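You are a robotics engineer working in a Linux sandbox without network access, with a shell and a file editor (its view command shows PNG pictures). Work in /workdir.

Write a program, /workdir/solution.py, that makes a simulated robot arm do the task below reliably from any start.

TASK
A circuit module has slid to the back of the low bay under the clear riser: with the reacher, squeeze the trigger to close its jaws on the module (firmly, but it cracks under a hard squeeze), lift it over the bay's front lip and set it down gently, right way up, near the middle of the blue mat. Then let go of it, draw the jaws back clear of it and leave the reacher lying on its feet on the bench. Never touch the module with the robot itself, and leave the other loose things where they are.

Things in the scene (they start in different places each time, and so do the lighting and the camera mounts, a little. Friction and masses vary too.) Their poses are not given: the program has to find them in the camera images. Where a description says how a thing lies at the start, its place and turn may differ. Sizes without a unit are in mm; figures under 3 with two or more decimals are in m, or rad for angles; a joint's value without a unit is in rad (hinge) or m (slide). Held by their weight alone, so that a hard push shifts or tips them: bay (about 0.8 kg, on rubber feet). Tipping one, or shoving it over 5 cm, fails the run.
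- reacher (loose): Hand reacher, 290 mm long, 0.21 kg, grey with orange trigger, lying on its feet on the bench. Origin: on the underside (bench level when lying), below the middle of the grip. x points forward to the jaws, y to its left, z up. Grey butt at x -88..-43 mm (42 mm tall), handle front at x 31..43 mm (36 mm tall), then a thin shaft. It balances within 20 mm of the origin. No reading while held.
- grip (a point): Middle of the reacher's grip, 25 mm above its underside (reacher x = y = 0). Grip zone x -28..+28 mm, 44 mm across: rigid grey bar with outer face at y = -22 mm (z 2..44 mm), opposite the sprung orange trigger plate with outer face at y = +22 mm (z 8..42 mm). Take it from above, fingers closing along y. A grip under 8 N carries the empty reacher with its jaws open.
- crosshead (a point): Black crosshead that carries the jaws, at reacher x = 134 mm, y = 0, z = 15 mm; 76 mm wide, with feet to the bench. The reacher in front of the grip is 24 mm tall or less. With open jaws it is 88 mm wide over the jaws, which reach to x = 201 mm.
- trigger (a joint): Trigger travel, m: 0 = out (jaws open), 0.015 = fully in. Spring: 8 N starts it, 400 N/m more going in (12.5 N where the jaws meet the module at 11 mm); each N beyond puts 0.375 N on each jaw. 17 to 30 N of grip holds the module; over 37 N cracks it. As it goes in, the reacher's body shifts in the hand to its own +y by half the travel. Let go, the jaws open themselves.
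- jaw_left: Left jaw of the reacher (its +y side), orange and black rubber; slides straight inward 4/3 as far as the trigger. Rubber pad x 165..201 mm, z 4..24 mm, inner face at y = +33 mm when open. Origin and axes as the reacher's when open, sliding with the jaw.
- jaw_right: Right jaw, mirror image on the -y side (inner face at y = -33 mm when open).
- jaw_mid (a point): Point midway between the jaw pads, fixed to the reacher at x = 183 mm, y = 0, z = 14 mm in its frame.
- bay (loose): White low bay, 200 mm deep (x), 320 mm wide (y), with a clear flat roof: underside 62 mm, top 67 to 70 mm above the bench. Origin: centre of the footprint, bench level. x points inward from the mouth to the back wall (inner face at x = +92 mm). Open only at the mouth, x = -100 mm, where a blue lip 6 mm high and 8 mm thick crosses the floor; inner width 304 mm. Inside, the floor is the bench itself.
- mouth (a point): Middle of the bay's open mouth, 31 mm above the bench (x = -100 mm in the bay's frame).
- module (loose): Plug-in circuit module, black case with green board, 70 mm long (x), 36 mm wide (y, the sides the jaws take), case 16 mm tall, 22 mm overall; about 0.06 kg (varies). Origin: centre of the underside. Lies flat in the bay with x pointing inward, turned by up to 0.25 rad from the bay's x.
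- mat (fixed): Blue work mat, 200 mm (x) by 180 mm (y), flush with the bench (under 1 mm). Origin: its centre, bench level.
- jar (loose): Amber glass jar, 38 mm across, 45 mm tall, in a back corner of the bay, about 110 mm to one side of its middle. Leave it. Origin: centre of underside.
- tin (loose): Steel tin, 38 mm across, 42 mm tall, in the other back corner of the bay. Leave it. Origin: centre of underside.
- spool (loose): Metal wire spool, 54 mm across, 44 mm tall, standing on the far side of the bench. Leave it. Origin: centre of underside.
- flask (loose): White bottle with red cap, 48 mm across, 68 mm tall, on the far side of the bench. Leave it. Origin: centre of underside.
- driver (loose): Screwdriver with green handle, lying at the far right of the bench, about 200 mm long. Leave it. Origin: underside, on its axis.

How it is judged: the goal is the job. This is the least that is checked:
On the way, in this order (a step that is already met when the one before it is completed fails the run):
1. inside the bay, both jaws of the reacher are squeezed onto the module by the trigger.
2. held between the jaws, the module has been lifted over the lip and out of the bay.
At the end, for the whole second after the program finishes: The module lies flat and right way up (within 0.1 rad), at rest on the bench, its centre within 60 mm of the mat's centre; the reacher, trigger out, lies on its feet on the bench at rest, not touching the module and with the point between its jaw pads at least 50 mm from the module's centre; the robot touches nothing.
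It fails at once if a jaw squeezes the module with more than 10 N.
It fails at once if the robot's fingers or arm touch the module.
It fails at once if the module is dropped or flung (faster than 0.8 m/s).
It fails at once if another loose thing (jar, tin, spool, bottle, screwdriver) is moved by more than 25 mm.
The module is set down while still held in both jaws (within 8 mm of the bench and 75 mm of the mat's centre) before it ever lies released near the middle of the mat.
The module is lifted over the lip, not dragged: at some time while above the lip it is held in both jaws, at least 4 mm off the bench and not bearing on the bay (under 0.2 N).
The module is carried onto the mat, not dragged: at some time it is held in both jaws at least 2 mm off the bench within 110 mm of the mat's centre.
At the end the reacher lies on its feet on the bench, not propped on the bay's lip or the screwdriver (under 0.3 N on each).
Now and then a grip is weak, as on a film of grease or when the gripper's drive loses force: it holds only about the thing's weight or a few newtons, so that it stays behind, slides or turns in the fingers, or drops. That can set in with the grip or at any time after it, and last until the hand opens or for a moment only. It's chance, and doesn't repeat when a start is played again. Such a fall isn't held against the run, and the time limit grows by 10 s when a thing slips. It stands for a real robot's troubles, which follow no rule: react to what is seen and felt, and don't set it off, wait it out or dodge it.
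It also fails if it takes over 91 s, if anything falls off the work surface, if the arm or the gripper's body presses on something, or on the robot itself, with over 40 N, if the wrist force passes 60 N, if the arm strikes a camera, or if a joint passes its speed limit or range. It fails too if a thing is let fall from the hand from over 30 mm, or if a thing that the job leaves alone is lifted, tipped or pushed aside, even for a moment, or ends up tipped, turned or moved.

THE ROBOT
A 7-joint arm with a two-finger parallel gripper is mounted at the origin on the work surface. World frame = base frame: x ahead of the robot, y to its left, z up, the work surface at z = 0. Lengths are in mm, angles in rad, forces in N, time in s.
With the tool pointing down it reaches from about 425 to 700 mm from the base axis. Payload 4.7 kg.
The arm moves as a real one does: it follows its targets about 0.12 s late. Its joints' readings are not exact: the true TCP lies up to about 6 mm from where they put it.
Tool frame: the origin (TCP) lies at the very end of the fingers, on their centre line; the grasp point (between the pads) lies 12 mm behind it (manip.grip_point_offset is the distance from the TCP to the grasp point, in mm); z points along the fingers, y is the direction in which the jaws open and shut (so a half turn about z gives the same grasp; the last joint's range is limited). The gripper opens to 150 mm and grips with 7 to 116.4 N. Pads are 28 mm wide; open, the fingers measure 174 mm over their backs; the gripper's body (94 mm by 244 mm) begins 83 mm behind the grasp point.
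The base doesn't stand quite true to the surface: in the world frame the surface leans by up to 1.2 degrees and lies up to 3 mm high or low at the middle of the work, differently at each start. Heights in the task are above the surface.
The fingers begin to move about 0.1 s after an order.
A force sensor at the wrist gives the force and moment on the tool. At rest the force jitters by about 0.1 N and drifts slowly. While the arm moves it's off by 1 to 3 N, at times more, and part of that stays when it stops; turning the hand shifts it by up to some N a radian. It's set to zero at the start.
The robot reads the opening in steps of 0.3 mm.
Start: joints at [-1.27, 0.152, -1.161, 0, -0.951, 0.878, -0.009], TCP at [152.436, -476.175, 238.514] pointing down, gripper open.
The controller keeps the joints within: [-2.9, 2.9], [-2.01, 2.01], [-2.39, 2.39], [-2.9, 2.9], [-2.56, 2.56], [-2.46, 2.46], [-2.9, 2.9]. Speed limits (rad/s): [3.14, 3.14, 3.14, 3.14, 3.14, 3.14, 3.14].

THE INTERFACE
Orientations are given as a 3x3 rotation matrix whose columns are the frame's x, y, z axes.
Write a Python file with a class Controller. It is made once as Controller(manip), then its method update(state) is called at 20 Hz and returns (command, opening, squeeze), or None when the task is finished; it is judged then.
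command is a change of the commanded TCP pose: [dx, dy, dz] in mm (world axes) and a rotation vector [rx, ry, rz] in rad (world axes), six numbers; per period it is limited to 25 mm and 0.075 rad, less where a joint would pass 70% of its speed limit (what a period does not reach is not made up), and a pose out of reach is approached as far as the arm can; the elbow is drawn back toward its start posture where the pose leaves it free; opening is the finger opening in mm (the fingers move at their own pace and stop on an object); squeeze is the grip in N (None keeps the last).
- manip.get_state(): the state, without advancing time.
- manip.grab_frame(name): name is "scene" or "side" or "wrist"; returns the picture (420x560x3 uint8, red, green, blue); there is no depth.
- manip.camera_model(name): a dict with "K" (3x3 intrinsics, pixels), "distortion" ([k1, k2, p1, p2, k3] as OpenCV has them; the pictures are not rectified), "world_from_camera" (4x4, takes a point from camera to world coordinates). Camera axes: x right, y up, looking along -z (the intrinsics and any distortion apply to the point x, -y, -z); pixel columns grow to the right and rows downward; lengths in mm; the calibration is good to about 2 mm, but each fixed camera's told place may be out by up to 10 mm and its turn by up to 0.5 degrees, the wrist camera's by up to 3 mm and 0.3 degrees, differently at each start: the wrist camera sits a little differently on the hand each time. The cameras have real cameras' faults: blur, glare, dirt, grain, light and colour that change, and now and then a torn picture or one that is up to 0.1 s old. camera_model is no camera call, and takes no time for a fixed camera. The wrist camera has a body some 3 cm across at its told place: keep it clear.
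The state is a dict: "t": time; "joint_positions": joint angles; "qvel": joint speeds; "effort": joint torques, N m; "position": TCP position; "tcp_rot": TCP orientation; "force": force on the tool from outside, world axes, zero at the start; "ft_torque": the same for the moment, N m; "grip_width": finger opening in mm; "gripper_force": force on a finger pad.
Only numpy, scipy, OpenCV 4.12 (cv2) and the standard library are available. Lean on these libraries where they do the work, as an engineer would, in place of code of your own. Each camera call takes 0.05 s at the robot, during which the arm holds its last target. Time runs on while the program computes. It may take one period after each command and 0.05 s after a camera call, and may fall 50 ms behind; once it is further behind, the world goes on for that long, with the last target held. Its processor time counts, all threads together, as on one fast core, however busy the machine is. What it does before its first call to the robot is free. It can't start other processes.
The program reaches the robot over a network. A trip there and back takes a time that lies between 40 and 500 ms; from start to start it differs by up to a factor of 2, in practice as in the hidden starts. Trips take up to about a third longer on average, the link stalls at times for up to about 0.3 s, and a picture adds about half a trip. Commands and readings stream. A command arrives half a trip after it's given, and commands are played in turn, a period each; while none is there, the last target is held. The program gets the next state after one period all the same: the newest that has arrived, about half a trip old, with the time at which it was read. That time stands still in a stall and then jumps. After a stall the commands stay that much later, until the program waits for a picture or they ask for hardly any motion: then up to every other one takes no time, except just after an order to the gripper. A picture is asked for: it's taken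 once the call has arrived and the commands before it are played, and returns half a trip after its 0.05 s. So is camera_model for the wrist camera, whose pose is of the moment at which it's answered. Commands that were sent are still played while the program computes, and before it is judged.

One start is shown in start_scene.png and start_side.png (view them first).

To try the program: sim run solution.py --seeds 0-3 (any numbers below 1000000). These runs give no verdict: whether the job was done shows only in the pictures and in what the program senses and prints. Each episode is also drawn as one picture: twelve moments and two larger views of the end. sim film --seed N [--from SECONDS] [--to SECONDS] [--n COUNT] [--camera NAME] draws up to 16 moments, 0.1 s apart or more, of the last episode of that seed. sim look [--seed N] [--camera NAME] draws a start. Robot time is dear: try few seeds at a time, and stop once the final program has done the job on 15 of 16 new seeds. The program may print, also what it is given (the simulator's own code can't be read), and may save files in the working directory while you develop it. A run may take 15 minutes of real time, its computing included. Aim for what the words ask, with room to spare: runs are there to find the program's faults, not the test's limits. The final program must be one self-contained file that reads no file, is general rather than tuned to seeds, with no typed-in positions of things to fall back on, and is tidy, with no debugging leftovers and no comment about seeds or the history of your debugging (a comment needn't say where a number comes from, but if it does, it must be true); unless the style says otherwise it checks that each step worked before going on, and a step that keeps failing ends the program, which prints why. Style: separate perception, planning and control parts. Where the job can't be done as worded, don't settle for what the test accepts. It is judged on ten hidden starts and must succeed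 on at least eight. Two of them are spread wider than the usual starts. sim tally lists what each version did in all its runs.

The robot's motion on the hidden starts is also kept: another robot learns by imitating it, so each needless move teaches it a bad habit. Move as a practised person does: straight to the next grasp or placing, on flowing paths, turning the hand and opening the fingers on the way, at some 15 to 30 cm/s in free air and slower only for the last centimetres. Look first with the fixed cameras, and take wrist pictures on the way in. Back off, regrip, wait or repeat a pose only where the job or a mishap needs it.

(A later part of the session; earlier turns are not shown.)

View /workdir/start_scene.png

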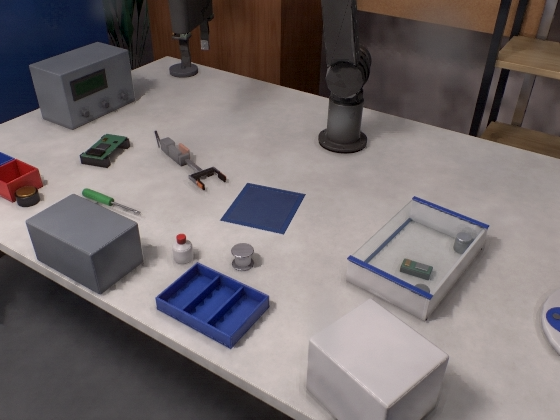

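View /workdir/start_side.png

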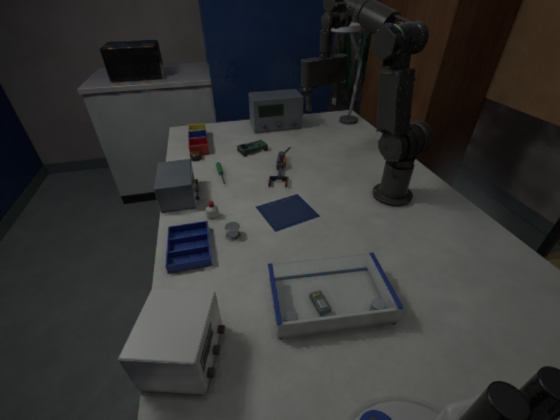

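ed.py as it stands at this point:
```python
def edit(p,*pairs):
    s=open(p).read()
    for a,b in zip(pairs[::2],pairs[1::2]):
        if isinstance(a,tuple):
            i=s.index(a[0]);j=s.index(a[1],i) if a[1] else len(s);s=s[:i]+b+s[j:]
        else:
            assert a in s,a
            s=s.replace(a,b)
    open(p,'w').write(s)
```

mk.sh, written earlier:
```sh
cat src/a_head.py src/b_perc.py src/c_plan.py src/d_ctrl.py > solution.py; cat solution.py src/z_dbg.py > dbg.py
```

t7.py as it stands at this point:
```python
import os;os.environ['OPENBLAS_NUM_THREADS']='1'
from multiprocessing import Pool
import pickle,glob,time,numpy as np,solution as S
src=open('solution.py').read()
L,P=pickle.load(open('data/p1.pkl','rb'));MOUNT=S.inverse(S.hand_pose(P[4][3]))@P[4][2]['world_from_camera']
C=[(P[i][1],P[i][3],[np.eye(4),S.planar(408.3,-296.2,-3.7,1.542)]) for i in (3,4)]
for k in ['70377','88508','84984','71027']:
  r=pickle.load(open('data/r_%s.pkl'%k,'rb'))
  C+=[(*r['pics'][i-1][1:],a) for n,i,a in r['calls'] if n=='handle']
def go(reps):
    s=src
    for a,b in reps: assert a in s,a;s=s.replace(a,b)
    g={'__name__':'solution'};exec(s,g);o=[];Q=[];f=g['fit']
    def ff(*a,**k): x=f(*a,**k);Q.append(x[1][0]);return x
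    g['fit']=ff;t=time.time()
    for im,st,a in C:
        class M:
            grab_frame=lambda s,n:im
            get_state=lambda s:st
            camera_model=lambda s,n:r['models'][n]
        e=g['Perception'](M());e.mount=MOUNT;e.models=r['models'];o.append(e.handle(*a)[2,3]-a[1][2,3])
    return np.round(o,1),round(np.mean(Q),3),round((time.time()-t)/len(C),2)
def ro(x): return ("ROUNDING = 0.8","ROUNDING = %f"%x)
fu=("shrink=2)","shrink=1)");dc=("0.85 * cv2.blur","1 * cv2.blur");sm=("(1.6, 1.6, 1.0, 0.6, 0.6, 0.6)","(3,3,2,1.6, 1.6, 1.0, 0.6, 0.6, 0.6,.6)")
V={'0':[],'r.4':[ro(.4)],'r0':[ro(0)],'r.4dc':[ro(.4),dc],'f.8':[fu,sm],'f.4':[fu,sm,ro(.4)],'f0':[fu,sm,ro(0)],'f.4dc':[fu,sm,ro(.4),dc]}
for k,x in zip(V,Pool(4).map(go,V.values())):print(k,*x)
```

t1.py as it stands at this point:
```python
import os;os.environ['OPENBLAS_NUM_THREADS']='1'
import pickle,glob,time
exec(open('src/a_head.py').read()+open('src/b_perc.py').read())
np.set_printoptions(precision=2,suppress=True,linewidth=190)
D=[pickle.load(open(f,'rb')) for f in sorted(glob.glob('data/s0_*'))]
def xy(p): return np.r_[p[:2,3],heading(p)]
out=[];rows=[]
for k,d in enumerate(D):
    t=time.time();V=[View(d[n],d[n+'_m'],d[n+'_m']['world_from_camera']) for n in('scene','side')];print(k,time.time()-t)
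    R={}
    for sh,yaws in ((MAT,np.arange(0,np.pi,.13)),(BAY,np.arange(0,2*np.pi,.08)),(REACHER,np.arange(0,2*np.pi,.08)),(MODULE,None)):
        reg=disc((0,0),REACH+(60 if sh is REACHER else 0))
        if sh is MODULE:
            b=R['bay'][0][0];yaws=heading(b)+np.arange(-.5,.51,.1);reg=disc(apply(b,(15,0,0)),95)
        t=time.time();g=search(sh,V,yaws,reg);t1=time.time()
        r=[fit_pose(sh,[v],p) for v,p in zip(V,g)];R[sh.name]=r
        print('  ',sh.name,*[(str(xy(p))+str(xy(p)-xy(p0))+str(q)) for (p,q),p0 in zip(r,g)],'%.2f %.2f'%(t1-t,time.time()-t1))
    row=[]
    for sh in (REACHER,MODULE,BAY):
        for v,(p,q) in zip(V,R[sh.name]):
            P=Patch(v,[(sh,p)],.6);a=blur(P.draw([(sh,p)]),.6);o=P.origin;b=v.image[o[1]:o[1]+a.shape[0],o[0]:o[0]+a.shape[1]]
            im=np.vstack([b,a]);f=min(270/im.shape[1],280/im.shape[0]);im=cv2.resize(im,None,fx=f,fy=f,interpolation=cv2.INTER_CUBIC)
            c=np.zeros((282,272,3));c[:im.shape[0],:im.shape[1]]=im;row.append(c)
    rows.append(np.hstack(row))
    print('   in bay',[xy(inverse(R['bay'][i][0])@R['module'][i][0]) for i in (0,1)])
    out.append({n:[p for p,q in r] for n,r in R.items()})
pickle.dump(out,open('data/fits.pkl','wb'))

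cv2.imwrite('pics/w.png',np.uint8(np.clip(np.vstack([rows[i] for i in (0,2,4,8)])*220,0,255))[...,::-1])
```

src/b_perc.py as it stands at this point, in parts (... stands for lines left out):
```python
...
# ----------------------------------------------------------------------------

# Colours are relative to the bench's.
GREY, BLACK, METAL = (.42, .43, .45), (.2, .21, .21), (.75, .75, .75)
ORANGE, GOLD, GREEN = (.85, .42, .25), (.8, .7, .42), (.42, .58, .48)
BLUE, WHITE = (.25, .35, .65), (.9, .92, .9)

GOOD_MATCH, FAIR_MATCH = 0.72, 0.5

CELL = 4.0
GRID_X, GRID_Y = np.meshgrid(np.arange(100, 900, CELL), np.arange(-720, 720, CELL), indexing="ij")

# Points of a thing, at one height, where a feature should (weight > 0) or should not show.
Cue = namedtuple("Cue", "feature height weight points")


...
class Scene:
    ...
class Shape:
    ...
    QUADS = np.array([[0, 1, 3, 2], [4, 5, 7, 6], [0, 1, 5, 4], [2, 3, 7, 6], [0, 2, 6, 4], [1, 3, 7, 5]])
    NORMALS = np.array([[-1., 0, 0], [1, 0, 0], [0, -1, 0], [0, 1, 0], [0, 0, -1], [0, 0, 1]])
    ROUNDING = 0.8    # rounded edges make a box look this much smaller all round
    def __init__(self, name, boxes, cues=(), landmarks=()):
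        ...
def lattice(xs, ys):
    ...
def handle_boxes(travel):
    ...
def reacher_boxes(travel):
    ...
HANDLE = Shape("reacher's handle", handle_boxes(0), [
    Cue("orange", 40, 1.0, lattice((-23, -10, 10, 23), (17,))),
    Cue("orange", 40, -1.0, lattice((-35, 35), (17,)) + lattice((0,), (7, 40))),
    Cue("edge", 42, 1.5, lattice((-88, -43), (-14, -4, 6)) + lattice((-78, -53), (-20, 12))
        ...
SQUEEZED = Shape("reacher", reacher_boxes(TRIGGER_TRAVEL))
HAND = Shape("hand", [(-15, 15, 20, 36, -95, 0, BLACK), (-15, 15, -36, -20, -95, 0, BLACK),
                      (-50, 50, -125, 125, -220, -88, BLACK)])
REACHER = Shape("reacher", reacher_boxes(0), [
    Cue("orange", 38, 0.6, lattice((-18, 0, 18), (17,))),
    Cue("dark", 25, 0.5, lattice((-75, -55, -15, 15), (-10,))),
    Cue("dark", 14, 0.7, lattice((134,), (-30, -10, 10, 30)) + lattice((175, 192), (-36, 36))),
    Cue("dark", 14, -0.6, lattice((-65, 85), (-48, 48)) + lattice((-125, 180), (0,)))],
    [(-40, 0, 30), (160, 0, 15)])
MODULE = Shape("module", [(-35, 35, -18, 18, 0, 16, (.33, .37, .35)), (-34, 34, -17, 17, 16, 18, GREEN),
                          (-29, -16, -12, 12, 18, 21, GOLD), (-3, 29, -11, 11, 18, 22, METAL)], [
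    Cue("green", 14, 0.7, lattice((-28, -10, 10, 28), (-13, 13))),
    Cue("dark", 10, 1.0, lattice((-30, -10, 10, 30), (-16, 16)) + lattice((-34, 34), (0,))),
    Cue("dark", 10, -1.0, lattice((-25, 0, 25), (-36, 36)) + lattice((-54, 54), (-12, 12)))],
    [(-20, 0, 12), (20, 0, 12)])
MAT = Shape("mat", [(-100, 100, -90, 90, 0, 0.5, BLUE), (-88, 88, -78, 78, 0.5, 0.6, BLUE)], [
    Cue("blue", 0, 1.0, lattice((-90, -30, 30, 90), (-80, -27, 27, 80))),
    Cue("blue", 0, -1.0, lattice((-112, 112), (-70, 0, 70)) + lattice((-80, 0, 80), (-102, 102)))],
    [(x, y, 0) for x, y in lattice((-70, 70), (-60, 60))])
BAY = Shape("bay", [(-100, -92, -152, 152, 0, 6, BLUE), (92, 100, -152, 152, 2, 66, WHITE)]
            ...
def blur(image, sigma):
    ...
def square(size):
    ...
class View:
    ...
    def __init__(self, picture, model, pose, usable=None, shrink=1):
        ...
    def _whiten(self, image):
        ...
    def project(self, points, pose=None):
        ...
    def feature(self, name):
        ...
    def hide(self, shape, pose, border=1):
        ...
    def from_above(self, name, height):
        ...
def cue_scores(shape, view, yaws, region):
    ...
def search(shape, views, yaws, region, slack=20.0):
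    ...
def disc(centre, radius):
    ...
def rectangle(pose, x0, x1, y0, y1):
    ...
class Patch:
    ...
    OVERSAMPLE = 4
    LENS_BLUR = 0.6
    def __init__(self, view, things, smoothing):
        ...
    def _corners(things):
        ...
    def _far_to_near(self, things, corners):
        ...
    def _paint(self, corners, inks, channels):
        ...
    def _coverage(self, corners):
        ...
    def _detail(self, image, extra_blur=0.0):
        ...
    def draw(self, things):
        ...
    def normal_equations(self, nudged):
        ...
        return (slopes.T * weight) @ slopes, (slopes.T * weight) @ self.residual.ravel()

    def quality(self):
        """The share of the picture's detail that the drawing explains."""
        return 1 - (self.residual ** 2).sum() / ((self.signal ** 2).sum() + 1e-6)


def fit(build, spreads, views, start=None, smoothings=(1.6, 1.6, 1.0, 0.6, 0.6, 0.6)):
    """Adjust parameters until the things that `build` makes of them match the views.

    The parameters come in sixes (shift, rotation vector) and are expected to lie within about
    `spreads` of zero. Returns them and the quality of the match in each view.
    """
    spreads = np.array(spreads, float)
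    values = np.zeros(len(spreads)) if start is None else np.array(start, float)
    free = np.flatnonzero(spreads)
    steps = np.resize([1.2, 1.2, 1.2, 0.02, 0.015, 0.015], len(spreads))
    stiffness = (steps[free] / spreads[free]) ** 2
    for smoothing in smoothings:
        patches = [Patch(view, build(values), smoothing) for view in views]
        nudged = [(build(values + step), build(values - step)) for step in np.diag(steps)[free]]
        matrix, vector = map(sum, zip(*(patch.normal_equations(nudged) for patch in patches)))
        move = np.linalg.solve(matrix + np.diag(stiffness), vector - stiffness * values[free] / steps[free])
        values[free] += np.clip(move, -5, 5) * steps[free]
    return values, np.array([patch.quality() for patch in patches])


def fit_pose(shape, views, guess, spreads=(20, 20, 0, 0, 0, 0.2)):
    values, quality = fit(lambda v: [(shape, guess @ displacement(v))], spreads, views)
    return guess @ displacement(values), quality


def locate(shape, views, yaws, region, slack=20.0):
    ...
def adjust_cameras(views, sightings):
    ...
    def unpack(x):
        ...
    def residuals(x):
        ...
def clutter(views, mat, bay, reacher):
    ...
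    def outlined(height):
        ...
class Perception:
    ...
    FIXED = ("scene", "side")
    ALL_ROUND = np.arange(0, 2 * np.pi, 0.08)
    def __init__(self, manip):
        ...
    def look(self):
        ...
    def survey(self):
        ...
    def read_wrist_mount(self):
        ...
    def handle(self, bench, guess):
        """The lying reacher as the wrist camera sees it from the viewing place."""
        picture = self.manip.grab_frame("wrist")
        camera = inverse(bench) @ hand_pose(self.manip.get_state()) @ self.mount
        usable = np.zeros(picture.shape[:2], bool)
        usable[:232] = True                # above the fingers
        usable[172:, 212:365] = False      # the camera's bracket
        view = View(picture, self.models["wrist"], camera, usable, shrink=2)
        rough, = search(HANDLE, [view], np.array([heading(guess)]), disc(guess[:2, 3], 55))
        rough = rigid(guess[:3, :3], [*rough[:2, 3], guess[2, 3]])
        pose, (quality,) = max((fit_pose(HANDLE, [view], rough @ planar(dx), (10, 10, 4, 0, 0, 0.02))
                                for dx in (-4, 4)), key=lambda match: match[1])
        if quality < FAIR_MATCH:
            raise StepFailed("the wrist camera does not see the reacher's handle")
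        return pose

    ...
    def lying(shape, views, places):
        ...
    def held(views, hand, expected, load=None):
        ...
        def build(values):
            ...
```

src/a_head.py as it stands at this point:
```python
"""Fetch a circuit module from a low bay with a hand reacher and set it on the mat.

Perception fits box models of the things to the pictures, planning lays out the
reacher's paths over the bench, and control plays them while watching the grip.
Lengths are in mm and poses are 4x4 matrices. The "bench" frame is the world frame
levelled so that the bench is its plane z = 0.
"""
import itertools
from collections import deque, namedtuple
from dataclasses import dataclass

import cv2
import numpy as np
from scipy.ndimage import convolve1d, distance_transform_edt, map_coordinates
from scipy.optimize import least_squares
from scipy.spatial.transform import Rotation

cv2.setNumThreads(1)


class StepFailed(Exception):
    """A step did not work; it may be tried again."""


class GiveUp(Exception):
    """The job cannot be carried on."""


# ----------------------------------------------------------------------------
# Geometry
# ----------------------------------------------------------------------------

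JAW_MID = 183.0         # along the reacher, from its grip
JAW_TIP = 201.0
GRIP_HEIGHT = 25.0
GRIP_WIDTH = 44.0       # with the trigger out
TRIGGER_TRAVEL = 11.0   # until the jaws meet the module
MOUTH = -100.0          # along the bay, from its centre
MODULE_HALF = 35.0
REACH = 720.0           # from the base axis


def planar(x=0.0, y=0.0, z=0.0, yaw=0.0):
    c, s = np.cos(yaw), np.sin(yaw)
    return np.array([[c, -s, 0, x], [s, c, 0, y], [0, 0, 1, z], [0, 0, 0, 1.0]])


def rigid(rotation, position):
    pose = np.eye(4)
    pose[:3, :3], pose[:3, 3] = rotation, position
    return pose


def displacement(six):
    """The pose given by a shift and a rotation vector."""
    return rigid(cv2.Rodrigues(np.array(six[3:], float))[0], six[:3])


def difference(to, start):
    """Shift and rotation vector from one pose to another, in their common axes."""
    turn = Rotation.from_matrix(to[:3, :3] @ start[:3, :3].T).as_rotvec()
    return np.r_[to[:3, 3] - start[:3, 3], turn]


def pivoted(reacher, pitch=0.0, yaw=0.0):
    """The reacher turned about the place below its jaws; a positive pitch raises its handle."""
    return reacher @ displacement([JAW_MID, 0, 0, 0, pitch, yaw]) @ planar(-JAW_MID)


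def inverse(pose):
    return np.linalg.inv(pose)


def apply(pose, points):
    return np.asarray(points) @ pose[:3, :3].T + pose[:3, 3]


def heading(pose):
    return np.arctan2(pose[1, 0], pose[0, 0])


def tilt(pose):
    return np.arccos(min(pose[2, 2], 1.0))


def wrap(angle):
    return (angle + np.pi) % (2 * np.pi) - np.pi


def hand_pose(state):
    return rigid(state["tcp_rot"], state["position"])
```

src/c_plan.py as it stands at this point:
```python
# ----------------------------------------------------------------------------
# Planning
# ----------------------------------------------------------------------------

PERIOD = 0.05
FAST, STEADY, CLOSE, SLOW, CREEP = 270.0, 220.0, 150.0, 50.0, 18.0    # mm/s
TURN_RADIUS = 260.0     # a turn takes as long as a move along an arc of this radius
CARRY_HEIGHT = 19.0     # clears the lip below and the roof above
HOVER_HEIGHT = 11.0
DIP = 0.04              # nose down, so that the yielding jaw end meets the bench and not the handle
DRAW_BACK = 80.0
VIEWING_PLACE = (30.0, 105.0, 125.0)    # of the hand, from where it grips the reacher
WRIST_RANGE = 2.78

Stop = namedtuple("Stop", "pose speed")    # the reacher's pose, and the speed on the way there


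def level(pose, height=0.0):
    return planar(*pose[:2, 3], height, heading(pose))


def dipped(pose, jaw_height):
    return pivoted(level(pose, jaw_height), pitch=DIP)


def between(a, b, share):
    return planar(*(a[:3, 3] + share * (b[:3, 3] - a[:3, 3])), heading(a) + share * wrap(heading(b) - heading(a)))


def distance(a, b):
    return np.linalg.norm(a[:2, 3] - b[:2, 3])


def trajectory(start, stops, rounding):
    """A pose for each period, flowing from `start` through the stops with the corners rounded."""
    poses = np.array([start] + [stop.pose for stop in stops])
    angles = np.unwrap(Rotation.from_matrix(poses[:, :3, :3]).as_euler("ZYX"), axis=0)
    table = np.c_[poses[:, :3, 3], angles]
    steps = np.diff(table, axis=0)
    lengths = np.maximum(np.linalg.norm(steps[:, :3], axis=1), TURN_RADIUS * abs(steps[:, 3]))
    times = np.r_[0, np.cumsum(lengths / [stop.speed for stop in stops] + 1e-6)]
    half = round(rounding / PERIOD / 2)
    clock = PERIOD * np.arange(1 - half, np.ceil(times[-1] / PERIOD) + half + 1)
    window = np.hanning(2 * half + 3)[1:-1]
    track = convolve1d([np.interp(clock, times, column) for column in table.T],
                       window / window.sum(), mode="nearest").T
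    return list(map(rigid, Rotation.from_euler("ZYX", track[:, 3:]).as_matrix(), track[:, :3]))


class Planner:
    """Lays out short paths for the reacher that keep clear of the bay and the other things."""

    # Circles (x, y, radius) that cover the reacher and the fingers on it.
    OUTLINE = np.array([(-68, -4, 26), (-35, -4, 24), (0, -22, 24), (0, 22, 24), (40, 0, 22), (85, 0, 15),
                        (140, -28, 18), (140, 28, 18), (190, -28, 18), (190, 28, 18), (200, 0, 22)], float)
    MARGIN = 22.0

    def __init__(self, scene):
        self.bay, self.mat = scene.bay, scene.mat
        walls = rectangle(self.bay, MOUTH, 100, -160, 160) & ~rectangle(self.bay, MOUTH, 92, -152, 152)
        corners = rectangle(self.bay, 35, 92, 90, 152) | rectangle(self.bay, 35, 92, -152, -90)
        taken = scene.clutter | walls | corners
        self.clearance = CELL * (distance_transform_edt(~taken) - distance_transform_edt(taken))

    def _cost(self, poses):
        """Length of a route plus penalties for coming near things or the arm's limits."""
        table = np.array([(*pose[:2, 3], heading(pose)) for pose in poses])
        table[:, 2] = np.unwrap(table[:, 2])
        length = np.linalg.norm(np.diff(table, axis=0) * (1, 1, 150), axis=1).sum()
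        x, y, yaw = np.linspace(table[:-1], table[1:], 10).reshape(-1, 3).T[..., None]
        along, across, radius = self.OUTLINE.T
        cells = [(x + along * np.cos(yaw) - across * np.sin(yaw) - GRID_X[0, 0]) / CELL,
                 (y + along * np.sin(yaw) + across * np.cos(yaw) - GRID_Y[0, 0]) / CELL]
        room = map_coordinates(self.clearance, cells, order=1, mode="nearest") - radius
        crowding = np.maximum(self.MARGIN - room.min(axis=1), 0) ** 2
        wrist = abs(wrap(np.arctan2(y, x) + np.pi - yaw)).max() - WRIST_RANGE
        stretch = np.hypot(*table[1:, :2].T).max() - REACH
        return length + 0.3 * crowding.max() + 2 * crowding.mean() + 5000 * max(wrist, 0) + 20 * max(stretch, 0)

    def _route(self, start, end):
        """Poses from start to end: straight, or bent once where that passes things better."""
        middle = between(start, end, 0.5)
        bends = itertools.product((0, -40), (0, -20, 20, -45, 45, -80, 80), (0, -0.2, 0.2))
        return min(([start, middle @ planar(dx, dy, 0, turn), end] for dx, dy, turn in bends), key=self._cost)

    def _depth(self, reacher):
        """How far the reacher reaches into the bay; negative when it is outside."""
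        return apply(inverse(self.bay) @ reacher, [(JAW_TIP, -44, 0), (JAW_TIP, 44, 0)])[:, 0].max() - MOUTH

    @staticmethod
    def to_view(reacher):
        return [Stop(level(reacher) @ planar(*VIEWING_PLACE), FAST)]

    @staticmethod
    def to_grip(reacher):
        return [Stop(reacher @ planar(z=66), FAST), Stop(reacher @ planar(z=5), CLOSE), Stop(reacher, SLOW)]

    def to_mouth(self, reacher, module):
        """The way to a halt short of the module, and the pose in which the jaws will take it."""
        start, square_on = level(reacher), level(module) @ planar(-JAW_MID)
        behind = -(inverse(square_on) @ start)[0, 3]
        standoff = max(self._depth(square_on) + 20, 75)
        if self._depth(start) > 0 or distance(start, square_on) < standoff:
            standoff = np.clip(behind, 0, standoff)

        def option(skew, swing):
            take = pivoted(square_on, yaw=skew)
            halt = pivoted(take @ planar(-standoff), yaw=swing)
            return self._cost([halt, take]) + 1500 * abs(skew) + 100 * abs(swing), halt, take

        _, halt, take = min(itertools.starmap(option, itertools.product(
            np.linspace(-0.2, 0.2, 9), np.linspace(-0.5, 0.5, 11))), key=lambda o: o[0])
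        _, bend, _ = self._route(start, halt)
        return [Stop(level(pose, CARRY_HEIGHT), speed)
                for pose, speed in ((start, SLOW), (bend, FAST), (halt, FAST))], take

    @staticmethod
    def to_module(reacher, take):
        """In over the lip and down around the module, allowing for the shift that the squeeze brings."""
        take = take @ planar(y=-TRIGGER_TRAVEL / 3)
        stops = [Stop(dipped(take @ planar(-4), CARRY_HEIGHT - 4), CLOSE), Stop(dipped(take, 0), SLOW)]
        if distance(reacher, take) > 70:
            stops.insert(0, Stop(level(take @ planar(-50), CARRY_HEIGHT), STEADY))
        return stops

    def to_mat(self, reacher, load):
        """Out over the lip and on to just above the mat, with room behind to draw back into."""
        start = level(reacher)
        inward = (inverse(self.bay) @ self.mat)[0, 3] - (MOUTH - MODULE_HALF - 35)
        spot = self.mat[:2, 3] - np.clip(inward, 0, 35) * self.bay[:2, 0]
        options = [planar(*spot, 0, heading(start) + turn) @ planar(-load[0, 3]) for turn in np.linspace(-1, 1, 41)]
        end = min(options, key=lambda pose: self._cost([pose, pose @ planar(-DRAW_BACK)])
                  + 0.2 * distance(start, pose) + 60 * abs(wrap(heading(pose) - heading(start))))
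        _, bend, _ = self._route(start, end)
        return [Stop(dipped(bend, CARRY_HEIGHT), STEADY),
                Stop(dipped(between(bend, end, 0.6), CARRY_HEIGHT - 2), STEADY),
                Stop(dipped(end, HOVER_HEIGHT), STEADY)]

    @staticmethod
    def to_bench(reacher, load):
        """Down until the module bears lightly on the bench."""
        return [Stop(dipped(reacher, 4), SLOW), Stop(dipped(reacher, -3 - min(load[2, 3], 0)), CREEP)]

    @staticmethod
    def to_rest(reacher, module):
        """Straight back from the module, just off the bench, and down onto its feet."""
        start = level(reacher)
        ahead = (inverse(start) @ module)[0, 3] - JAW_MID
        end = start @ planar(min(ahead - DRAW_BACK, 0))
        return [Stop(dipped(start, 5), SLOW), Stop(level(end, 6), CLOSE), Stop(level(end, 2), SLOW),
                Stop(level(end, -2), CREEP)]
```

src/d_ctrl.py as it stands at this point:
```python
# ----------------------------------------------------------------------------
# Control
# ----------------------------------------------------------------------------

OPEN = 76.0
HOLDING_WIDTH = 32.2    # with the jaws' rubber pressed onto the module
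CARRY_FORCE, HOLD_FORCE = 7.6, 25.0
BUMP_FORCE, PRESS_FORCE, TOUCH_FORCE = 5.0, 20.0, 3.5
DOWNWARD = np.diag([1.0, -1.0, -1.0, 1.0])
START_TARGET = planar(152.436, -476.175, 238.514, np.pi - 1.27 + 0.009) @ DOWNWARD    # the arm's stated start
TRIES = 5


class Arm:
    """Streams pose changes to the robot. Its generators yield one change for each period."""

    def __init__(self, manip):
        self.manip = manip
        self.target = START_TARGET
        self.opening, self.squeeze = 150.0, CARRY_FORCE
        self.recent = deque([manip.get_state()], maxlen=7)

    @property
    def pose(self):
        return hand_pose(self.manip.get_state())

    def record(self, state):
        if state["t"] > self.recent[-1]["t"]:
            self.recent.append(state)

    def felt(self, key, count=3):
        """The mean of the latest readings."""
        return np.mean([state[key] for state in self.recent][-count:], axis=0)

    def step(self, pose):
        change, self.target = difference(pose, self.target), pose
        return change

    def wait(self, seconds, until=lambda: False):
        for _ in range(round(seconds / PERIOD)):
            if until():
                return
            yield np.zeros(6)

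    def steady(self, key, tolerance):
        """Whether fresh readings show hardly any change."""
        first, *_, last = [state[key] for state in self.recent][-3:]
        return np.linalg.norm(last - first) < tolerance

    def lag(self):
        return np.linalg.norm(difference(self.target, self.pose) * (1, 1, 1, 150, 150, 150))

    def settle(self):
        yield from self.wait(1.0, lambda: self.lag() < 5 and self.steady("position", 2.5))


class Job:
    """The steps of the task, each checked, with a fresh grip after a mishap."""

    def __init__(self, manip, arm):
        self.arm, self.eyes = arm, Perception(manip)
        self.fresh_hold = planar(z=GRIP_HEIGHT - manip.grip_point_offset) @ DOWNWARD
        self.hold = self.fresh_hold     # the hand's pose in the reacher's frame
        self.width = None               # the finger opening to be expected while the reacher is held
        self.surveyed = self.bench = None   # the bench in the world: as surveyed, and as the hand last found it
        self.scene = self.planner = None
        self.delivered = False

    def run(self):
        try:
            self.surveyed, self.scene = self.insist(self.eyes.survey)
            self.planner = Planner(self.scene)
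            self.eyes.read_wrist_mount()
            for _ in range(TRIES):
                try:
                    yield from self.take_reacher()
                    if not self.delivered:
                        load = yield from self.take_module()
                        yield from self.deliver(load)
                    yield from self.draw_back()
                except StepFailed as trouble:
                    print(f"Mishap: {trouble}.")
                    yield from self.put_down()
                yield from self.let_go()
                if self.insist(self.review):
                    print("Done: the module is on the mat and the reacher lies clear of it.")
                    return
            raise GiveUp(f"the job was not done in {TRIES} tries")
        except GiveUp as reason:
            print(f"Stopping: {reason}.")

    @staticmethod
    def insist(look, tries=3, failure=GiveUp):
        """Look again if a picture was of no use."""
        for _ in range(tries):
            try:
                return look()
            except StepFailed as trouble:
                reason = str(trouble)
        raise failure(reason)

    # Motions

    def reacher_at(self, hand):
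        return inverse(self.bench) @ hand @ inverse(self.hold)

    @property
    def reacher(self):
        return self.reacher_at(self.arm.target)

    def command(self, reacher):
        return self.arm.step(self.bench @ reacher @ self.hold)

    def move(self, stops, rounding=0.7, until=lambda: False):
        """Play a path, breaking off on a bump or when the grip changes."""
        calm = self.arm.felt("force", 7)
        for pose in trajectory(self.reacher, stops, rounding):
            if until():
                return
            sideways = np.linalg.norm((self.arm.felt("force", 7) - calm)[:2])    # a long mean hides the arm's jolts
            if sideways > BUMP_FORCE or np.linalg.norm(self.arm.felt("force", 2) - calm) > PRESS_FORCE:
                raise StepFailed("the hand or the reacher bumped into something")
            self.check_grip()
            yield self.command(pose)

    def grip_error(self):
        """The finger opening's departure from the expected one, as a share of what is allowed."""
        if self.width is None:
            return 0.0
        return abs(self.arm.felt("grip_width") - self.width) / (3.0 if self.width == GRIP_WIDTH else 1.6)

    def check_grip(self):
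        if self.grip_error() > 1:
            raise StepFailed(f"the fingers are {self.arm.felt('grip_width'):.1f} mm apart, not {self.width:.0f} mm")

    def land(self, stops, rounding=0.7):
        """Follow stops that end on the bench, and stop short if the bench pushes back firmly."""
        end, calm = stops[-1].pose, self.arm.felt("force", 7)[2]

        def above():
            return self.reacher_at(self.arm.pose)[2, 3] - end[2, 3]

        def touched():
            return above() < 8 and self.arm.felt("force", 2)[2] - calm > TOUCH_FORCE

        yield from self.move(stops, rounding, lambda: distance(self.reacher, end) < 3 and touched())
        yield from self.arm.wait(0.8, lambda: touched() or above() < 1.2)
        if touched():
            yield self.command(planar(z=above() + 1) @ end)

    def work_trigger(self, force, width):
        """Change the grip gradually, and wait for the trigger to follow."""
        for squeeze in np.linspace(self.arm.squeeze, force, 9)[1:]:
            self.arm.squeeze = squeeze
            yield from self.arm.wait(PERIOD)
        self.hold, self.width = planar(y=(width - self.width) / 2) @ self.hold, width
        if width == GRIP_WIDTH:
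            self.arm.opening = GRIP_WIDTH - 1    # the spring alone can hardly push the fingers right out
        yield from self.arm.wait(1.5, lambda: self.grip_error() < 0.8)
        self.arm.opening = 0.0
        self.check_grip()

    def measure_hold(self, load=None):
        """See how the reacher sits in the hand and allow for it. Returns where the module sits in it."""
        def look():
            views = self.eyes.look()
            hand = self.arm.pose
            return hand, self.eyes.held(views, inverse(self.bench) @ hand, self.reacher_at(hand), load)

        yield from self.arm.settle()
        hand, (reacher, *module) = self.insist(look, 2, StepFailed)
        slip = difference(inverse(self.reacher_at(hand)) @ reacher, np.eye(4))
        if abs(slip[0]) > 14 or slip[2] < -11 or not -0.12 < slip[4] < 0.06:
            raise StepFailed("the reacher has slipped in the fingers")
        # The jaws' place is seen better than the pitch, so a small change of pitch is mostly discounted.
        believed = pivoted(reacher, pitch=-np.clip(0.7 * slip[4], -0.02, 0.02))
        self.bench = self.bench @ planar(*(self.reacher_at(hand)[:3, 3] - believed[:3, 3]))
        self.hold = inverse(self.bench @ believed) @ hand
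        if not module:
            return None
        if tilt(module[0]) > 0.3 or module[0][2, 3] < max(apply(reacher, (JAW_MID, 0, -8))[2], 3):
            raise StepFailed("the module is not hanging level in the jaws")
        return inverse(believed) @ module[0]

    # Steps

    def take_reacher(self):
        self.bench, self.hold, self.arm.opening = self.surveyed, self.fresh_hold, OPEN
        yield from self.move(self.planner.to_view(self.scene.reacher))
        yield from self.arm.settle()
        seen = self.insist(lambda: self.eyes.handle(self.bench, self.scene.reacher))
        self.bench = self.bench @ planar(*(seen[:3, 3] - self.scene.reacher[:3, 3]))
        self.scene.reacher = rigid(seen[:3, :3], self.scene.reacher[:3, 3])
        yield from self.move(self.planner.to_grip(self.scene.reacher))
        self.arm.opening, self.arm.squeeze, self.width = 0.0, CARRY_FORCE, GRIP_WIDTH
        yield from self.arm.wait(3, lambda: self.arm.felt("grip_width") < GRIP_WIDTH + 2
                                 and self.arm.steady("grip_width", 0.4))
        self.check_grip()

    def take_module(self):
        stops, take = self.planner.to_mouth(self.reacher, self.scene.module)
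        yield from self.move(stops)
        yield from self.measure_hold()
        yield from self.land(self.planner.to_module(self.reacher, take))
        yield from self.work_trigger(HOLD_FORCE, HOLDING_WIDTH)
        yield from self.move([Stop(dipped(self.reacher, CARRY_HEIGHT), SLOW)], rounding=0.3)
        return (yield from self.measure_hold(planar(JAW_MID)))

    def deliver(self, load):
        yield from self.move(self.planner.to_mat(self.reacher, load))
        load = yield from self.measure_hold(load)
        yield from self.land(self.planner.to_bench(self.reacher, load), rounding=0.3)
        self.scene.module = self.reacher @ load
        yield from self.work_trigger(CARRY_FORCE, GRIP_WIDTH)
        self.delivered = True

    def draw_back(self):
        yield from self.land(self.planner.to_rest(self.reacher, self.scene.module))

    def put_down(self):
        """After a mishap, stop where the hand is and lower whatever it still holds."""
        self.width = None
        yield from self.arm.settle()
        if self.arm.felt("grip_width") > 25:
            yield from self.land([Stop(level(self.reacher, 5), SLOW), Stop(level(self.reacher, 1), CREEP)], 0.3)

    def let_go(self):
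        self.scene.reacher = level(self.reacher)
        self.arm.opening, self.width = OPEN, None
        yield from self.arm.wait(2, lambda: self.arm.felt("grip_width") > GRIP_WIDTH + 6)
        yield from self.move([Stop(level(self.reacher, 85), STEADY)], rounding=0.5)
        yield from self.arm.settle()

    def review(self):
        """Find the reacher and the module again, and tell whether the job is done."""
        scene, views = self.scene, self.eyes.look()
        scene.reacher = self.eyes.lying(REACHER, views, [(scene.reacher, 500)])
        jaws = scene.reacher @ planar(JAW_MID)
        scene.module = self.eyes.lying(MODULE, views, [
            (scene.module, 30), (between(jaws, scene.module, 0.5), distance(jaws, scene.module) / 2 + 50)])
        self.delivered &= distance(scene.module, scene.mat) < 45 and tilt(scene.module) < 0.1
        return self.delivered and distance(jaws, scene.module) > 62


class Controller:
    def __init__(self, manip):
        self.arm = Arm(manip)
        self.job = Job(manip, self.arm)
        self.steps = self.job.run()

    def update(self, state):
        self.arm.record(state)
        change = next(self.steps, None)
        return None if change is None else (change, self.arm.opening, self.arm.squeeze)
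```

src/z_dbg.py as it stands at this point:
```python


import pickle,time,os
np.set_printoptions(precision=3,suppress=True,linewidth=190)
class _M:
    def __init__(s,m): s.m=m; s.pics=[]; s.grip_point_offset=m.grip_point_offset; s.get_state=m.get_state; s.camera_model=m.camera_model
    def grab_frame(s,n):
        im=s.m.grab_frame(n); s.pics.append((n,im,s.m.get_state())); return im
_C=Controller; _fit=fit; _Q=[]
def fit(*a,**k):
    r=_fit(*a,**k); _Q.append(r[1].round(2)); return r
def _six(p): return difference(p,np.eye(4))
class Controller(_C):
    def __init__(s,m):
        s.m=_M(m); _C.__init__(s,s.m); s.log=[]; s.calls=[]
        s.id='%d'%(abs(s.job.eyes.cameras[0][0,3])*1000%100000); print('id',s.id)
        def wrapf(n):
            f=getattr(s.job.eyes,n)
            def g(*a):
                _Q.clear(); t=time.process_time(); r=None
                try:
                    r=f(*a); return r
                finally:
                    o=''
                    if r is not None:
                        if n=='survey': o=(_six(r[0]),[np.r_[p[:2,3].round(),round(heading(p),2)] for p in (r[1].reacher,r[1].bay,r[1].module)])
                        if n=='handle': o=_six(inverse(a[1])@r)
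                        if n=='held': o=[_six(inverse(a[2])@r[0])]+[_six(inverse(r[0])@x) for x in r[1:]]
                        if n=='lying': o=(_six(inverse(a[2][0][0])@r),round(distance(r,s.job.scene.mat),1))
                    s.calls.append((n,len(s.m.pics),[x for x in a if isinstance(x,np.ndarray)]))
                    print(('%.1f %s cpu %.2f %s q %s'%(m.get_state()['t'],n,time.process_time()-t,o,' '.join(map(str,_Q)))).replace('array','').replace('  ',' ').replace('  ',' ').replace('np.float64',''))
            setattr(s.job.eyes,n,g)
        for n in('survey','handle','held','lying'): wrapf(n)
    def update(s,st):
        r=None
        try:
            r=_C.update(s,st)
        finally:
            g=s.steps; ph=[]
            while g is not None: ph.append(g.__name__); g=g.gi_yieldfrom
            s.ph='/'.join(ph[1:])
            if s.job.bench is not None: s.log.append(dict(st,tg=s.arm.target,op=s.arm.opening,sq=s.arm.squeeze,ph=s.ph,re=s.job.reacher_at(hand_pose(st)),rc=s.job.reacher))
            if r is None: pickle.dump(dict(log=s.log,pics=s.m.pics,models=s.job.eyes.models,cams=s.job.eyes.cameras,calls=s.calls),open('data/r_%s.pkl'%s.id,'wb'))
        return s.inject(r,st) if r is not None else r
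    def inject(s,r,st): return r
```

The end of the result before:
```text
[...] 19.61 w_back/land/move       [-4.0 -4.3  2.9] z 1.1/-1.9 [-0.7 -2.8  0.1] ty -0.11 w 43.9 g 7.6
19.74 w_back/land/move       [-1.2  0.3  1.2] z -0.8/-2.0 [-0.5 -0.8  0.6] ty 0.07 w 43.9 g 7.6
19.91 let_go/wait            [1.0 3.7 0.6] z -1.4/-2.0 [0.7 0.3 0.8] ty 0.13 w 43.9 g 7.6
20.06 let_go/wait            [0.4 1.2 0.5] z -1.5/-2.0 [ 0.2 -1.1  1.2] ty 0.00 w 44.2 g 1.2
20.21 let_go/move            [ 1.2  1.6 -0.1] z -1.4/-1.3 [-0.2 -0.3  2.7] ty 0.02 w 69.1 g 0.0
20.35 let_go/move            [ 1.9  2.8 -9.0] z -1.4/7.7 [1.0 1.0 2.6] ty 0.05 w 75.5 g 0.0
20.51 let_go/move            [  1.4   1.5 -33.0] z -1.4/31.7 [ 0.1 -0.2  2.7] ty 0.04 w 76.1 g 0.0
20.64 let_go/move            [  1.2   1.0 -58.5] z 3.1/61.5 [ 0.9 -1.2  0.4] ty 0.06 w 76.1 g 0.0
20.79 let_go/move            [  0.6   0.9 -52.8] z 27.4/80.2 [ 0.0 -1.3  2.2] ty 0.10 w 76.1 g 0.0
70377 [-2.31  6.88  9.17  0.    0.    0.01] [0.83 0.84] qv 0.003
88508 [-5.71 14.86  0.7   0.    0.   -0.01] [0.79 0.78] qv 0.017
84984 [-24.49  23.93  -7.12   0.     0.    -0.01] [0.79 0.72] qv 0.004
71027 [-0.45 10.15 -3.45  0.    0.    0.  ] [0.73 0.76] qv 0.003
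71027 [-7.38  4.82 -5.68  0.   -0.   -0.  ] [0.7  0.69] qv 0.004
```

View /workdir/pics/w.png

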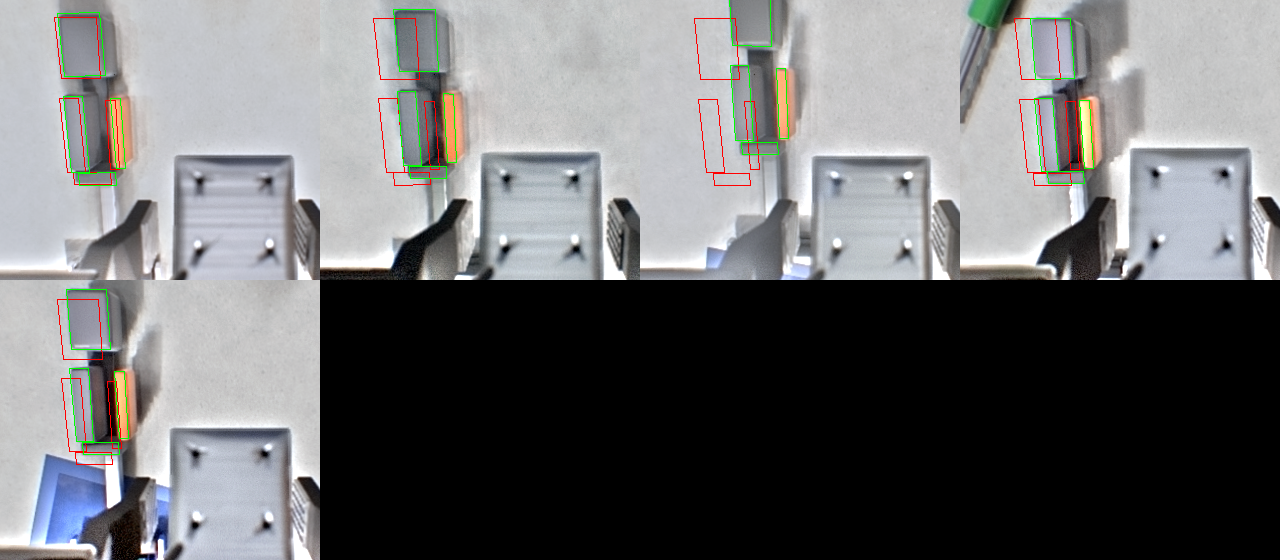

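```bash
cd /workdir; sed -i "s/g\['fit'\]=ff;/g['fit']=ff;g['FAIR_MATCH']=-9;/" t7.py; python3 t7.py
```

```text
0 [-8.5  0.2  9.7  1.  -7.1 -3.5 -5.8] 0.665 0.07
r.4 [-6.7  4.6  7.  -1.8 -8.3 -5.1  1.1] 0.667 0.07
r0 [-12.5   8.6   4.4  -2.9 -10.   -6.    0.1] 0.683 0.07
r.4dc [-3.3 -2.7  6.  -2.2 -9.6 -8.5 -1.3] 0.655 0.06
f.8 [ -9.   -6.9   1.4  -1.9 -10.7  -9.3  -7.4] 0.841 0.27
f.4 [-10.2  -8.8  -1.7  -4.7  -9.6 -12.1  -7.5] 0.845 0.27
f0 [ -5.4  -2.   -4.   -7.2 -13.4 -14.3  -5.8] 0.839 0.27
f.4dc [  0.5  -3.3  -2.4  -5.  -13.3 -11.6  -8.8] 0.824 0.26
```

```bash
cd /workdir; python3 - <<'E'
from ed import edit
edit('src/b_perc.py',
"def fit(build, spreads, views, start=None, smoothings=(1.6, 1.6, 1.0, 0.6, 0.6, 0.6)):","def fit(build, spreads, views, start=None, smoothings=COARSE_TO_FINE):",
"GOOD_MATCH, FAIR_MATCH = 0.72, 0.5\n","GOOD_MATCH, FAIR_MATCH = 0.72, 0.5\nCOARSE_TO_FINE = (1.6, 1.6, 1.0, 0.6, 0.6, 0.6)    # blur in pixels for each round of a fit\n",
"spreads=(20, 20, 0, 0, 0, 0.2)):","spreads=(20, 20, 0, 0, 0, 0.2), smoothings=COARSE_TO_FINE):",
"displacement(v))], spreads, views)","displacement(v))], spreads, views, None, smoothings)",
('        view = View(picture, self.models["wrist"]','        if quality < FAIR_MATCH'),'''        coarse, fine = (View(picture, self.models["wrist"], camera, usable, shrink) for shrink in (2, 1))
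        rough, = search(HANDLE, [coarse], np.array([heading(guess)]), disc(guess[:2, 3], 55))
        rough = rigid(guess[:3, :3], [*rough[:2, 3], guess[2, 3]])
        spreads = (10, 10, 4, 0, 0, 0.02)
        pose, _ = max((fit_pose(HANDLE, [coarse], rough @ planar(dx), spreads, COARSE_TO_FINE[:4]) for dx in (-4, 4)),
                      key=lambda match: match[1])
        pose, (quality,) = fit_pose(HANDLE, [fine], pose, spreads, COARSE_TO_FINE[2:])
''')
edit('src/a_head.py','def inverse','''def jaw_height(reacher):
    """Of the plane of the reacher's feet, below its jaws."""
    return apply(reacher, (JAW_MID, 0, 0))[2]


def inverse''')
edit('src/c_plan.py',
"def dipped(pose, jaw_height):\n    return pivoted(level(pose, jaw_height)","def dipped(pose, height):\n    return pivoted(level(pose, height)",
"50.0, 18.0","50.0, 15.0",
"dipped(take, 0), SLOW","dipped(take, -0.5), SLOW",
"        return stops\n","        if jaw_height(reacher) < CARRY_HEIGHT - 5:\n            stops.insert(0, Stop(level(reacher, CARRY_HEIGHT), CREEP))\n        return stops\n",
"to_bench(reacher, load)","to_bench(reacher)","dipped(reacher, 4), SLOW","dipped(reacher, 3), SLOW","-3 - min(load[2, 3], 0)","-10",
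"level(end, -2)","level(end, -7)","dipped(start, 5), SLOW), Stop(level(end, 6)","dipped(start, 6), SLOW), Stop(level(end, 8)")
edit('src/d_ctrl.py',
"5.0, 20.0, 3.5","5.0, 18.0, 1.3",
'"""The mean of the latest readings."""\n        return np.mean(','"""The median of the latest readings, which passes over the arm\'s jolts."""\n        return np.median(',
('            sideways = ','                raise StepFailed("the hand or'),'''            sideways = np.linalg.norm((self.arm.felt("force", 7) - calm)[:2])
            if sideways > BUMP_FORCE or abs(self.arm.felt("force")[2] - calm[2]) > PRESS_FORCE:
''',
('    def land(','    def work_trigger'),'''    def land(self, stops, rounding=0.7):
        """Follow stops that lead down to the bench until it is felt. Tells whether it was."""
        end, calm = stops[-1].pose, self.arm.felt("force")[2]

        def above():
            return self.reacher_at(self.arm.pose)[2, 3] - end[2, 3]

        def touched():
            at = self.reacher_at(self.arm.pose)
            return distance(at, end) < 8 and jaw_height(at) < 4 and self.arm.felt("force")[2] - calm > TOUCH_FORCE

        yield from self.move(stops, rounding, touched)
        yield from self.arm.wait(0.8, lambda: touched() or above() < 1.2)
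        if not touched():
            return False
        yield self.command(planar(z=above()) @ end)
        return True

''',
"if abs(slip[0]) > 14 or slip[2] < -11 or not -0.12 < slip[4] < 0.06:","if abs(slip[0]) > 20 or abs(slip[4]) > 0.08 or min(reacher[2, 3], jaw_height(reacher)) < 4:",
"max(apply(reacher, (JAW_MID, 0, -8))[2], 3)","max(jaw_height(reacher) - 8, 3)",
"        yield from self.land(self.planner.to_bench(self.reacher, load), rounding=0.3)\n",'''        if not (yield from self.land(self.planner.to_bench(self.reacher), rounding=0.3)):
            raise StepFailed("the bench was not felt under the module")
''')
edit('src/z_dbg.py',"' '.join(map(str,_Q))","' '.join(map(str,_Q if n!='lying' else [max(_Q,key=np.mean)]))","def _six(p): return difference(p,np.eye(4))","def _six(p): d=difference(p,np.eye(4)); return '%.1f %.1f %.1f %.3f %.3f %.3f'%tuple(d)","[np.r_[p[:2,3].round(),round(heading(p),2)] for","['%.0f %.0f %.2f'%(*p[:2,3],heading(p)) for",".replace('np.float64','')",".replace('np.float64','').replace('0.','.').replace('] [','|').replace(\"'\",'')")
E
sed -i "s/.replace('0.','.')//" src/z_dbg.py; sh mk.sh; sim run dbg.py --seeds 4-11 | grep -vE "printed|drawn" | sed 's/(forces.*limit)//'
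```

```text
seed 4: ran (23.53 s, 1.47 s of it while the program computed)
  peaks : {'wrist_N': 10.36, 'joint_speed': 0.34}
    id 96020
    1.1 survey cpu 0.73 (0.0 0.0 -2.5 0.005 -0.005 0.000, [496 -399 1.27, 542 419 1.42, 555 422 1.21]) q [0.89|0.95|0.48|0.85|0.47|0.88|0.91|0.37|0.84|0.37|0.92 0.62]
    3.6 handle cpu 0.11 -0.9 6.2 3.9 0.000 0.000 -0.011 q [0.59|0.61|0.82]
    9.4 held cpu 0.08 [4.7 4.2 1.8 -0.000 -0.023 0.020] q [0.7 0.82]
    13.2 held cpu 0.15 [-2.3 2.6 -0.5 -0.000 0.028 -0.005, 182.6 0.0 0.5 0.000 -0.055 0.000] q [0.82 0.73]
    16.6 held cpu 0.10 [-2.2 -4.1 4.0 -0.000 0.031 -0.007, 183.7 -0.0 1.6 0.000 -0.062 0.000] q [0.81 0.77]
    22.1 lying cpu 0.20 (1.3 -6.5 0.8 -0.008 0.005 -0.003, (263.2)) q [0.79 0.8 ]
    22.2 lying cpu 0.13 (0.3 -0.6 1.3 0.020 0.005 -0.010, (6.0)) q [0.94 0.78]
    Done: the module is on the mat and the reacher lies clear of it.
seed 5: ran (22.71 s, 1.32 s of it while the program computed)
  peaks : {'wrist_N': 15.24, 'joint_speed': 0.26}
    id 78624
    1.1 survey cpu 0.62 (0.0 0.0 -1.0 0.008 -0.002 0.000, [551 -369 1.54, 460 233 1.49, 469 223 1.27]) q [0.91|0.7|0.71|0.72|0.78|0.83|0.86|0.84|0.94|0.84 0.94]
    3.9 handle cpu 0.12 -7.3 17.7 -2.2 0.000 0.000 -0.009 q [0.74|0.74|0.85]
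    9.3 held cpu 0.07 [-4.8 1.3 -0.4 -0.000 -0.003 0.032] q [0.8 0.79]
    13.1 held cpu 0.13 [-1.0 6.0 -6.8 0.000 -0.030 -0.020, 183.9 0.0 1.2 0.000 0.012 -0.000] q [0.71 0.85]
    15.3 held cpu 0.10 [-3.4 -2.5 -1.8 0.000 -0.007 0.005, 183.6 0.0 -0.2 0.000 0.034 -0.000] q [0.75 0.81]
    21.2 lying cpu 0.22 (7.0 -5.4 -1.4 0.011 -0.013 -0.004, (259.9)) q [0.78 0.85]
    21.4 lying cpu 0.13 (5.9 -1.2 4.3 -0.021 -0.047 0.013, (3.7)) q [0.69 0.56]
    Done: the module is on the mat and the reacher lies clear of it.
seed 6: ran (25.14 s, 1.43 s of it while the program computed)
  peaks : {'wrist_N': 18.72, 'joint_speed': 0.24}
    id 85206
    0.9 survey cpu 0.72 (0.0 -0.0 0.7 0.000 0.002 0.000, [545 -252 1.68, 434 402 1.52, 422 416 1.43]) q [0.95|0.97|0.7|0.78|0.51|0.9|0.94|0.48|0.89|0.91|0.9 0.88]
    4.1 handle cpu 0.10 -1.5 13.3 6.2 0.000 0.000 -0.006 q [0.66|0.7|0.85]
    9.8 held cpu 0.08 [1.7 6.6 -3.0 -0.000 -0.025 0.016] q [0.84 0.89]
    13.8 held cpu 0.14 [-1.2 1.3 -3.4 0.000 -0.002 0.001, 184.5 0.0 2.4 0.000 -0.024 -0.000] q [0.86 0.8 ]
    17.4 held cpu 0.10 [-2.3 -4.6 3.8 0.000 0.019 0.004, 183.3 0.0 3.3 0.000 -0.010 0.000] q [0.8 0.92]
    23.6 lying cpu 0.20 (-1.8 -2.5 0.2 -0.003 -0.007 -0.023, (268.2)) q [0.82 0.9 ]
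    23.8 lying cpu 0.13 (0.1 -0.3 0.5 0.012 -0.026 -0.007, (5.2)) q [0.88 0.84]
    Done: the module is on the mat and the reacher lies clear of it.
seed 7: ran (26.04 s, 1.48 s of it while the program computed)
  peaks : {'wrist_N': 10.07, 'joint_speed': 0.23}
    id 55162
    1.2 survey cpu 0.73 (0.0 0.0 -1.3 0.003 -0.002 0.000, [575 -319 1.61, 528 416 1.46, 500 416 1.62]) q [0.97|0.97|0.68|0.82|0.48|0.88|0.86|0.92|0.93|0.92 0.93]
    4.3 handle cpu 0.12 -6.3 5.5 -3.5 0.000 0.000 -0.026 q [0.7|0.76|0.86]
    10.2 held cpu 0.09 [-3.4 6.2 -6.2 0.000 -0.011 0.007] q [0.78 0.87]
    14.9 held cpu 0.15 [0.7 1.8 -0.9 -0.000 0.009 0.000, 181.2 0.0 2.5 0.000 -0.036 -0.000] q [0.68 0.82]
    18.5 held cpu 0.11 [0.8 -5.9 3.3 -0.000 -0.007 0.002, 180.7 0.0 2.3 0.000 0.006 -0.000] q [0.81 0.88]
    24.5 lying cpu 0.19 (-1.5 -1.9 -3.2 -0.001 -0.021 -0.014, (264.2)) q [0.84 0.75]
    24.6 lying cpu 0.13 (-0.6 1.4 1.1 0.020 -0.062 -0.004, (4.2)) q [0.93 0.85]
    Done: the module is on the mat and the reacher lies clear of it.
seed 8: ran (23.77 s, 1.37 s of it while the program computed)
  peaks : {'wrist_N': 9.01, 'joint_speed': 0.32}
    id 11540
    1.1 survey cpu 0.69 (0.0 0.0 1.4 -0.002 0.002 0.000, [521 -230 1.31, 447 351 1.69, 455 364 1.62]) q [0.76|0.94|0.87|0.87|0.68|0.28|0.84|0.89|0.95|0.91|0.94 0.9 ]
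    4.3 handle cpu 0.11 6.0 9.2 -0.8 0.000 0.000 -0.006 q [0.72|0.66|0.86]
    9.3 held cpu 0.08 [3.1 0.7 -3.3 0.000 -0.018 0.003] q [0.81 0.88]
    13.2 held cpu 0.12 [-0.9 1.1 -0.6 -0.000 0.016 -0.002, 181.8 0.0 1.5 0.000 -0.052 0.000] q [0.8 0.9]
    16.2 held cpu 0.10 [-3.3 -2.9 3.5 0.000 0.019 0.012, 182.6 0.0 2.0 -0.000 -0.057 0.000] q [0.85 0.9 ]
    22.3 lying cpu 0.19 (-0.2 -3.2 -0.6 -0.033 0.007 -0.015, (265.7)) q [0.81 0.82]
    22.4 lying cpu 0.12 (0.7 1.2 0.2 0.013 -0.004 -0.034, (1.8)) q [0.94 0.89]
    Done: the module is on the mat and the reacher lies clear of it.
seed 9: ran (24.85 s, 1.86 s of it while the program computed)
  peaks : {'wrist_N': 6.28, 'joint_speed': 0.23}
    id 86624
    0.9 survey cpu 0.54 (0.0 -0.0 0.5 0.002 0.002 0.000, [558 -217 1.66, 458 365 1.69, 425 370 1.88]) q [0.89|0.84|0.87|0.79|0.81|0.81|0.92|0.94|0.91 0.94]
    4.0 handle cpu 0.12 -19.7 17.1 7.0 0.000 0.000 0.004 q [0.77|0.77|0.88]
    9.1 held cpu 0.08 [0.2 6.0 -8.2 -0.000 -0.061 0.015] q [0.8 0.81]
    13.7 held cpu 0.71 [-1.7 3.8 3.4 0.000 0.010 -0.034, 184.5 0.0 0.9 0.000 -0.031 0.000] q [0.63 0.8 |0.63 0.81|0.53 0.62|0.48 0.56|0.61 0.8 |0.42 0.53]
    16.9 held cpu 0.11 [0.1 -1.2 0.3 0.000 0.036 0.008, 185.4 -0.0 2.4 0.000 -0.050 -0.000] q [0.81 0.81]
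    23.4 lying cpu 0.20 (2.7 -3.3 -2.6 0.003 -0.017 0.005, (259.4)) q [0.84 0.85]
    23.4 lying cpu 0.13 (2.1 2.6 -0.2 0.012 -0.023 0.003, (4.2)) q [0.92 0.93]
    Done: the module is on the mat and the reacher lies clear of it.
seed 10: ran (23.58 s, 1.29 s of it while the program computed)
  peaks : {'wrist_N': 9.32, 'joint_speed': 0.28}
    id 85013
    0.9 survey cpu 0.56 (0.0 -0.0 0.8 0.003 0.002 0.000, [597 -361 1.37, 528 323 1.44, 558 322 1.59]) q [0.95|0.94|0.78|0.85|0.84|0.88|0.89|0.85|0.89 0.84]
    3.8 handle cpu 0.11 -19.5 6.2 -3.0 0.000 0.000 0.000 q [0.74|0.69|0.9]
    9.2 held cpu 0.08 [-4.6 3.0 -8.0 0.000 -0.041 -0.001] q [0.82 0.83]
    13.4 held cpu 0.13 [-0.5 -0.2 1.2 0.000 0.022 0.004, 182.5 0.0 2.9 0.000 -0.031 -0.000] q [0.78 0.8 ]
    16.2 held cpu 0.11 [1.6 -3.3 5.0 0.000 0.028 0.011, 182.7 0.0 3.6 -0.000 -0.048 0.000] q [0.81 0.88]
    22.1 lying cpu 0.20 (1.2 -2.8 -3.4 0.004 -0.023 -0.021, (260.0)) q [0.83 0.79]
    22.2 lying cpu 0.12 (-0.8 -1.0 0.7 0.009 -0.018 -0.010, (2.6)) q [0.77 0.85]
    Done: the module is on the mat and the reacher lies clear of it.
seed 11: ran (23.32 s, 1.23 s of it while the program computed)
  peaks : {'wrist_N': 19.24, 'joint_speed': 0.33}
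    id 57264
    1.0 survey cpu 0.56 (0.0 -0.0 -0.5 -0.001 -0.001 0.000, [451 -340 1.70, 503 298 1.38, 468 296 1.19]) q [0.9|0.94|0.73|0.78|0.86|0.9|0.94|0.83|0.94 0.79]
    3.4 handle cpu 0.11 9.8 14.7 2.4 0.000 0.000 0.005 q [0.67|0.71|0.79]
    9.1 held cpu 0.07 [0.2 3.1 -5.4 -0.000 -0.066 0.027] q [0.61 0.84]
    12.8 held cpu 0.11 [-4.0 7.8 4.1 0.000 0.055 -0.015, 187.7 0.0 4.3 0.000 -0.074 0.000] q [0.76 0.7 ]
    15.7 held cpu 0.10 [0.3 -0.2 2.5 0.000 0.014 -0.010, 187.7 -0.0 4.1 -0.000 -0.080 0.000] q [0.88 0.86]
    21.8 lying cpu 0.18 (-2.1 -4.6 -0.6 -0.029 -0.001 -0.004, (264.8)) q [0.8 0.88]
    21.9 lying cpu 0.12 (-2.0 -0.1 -1.7 -0.033 0.018 -0.011, (2.5)) q [0.94 0.89]
    Done: the module is on the mat and the reacher lies clear of it.
8 run
```

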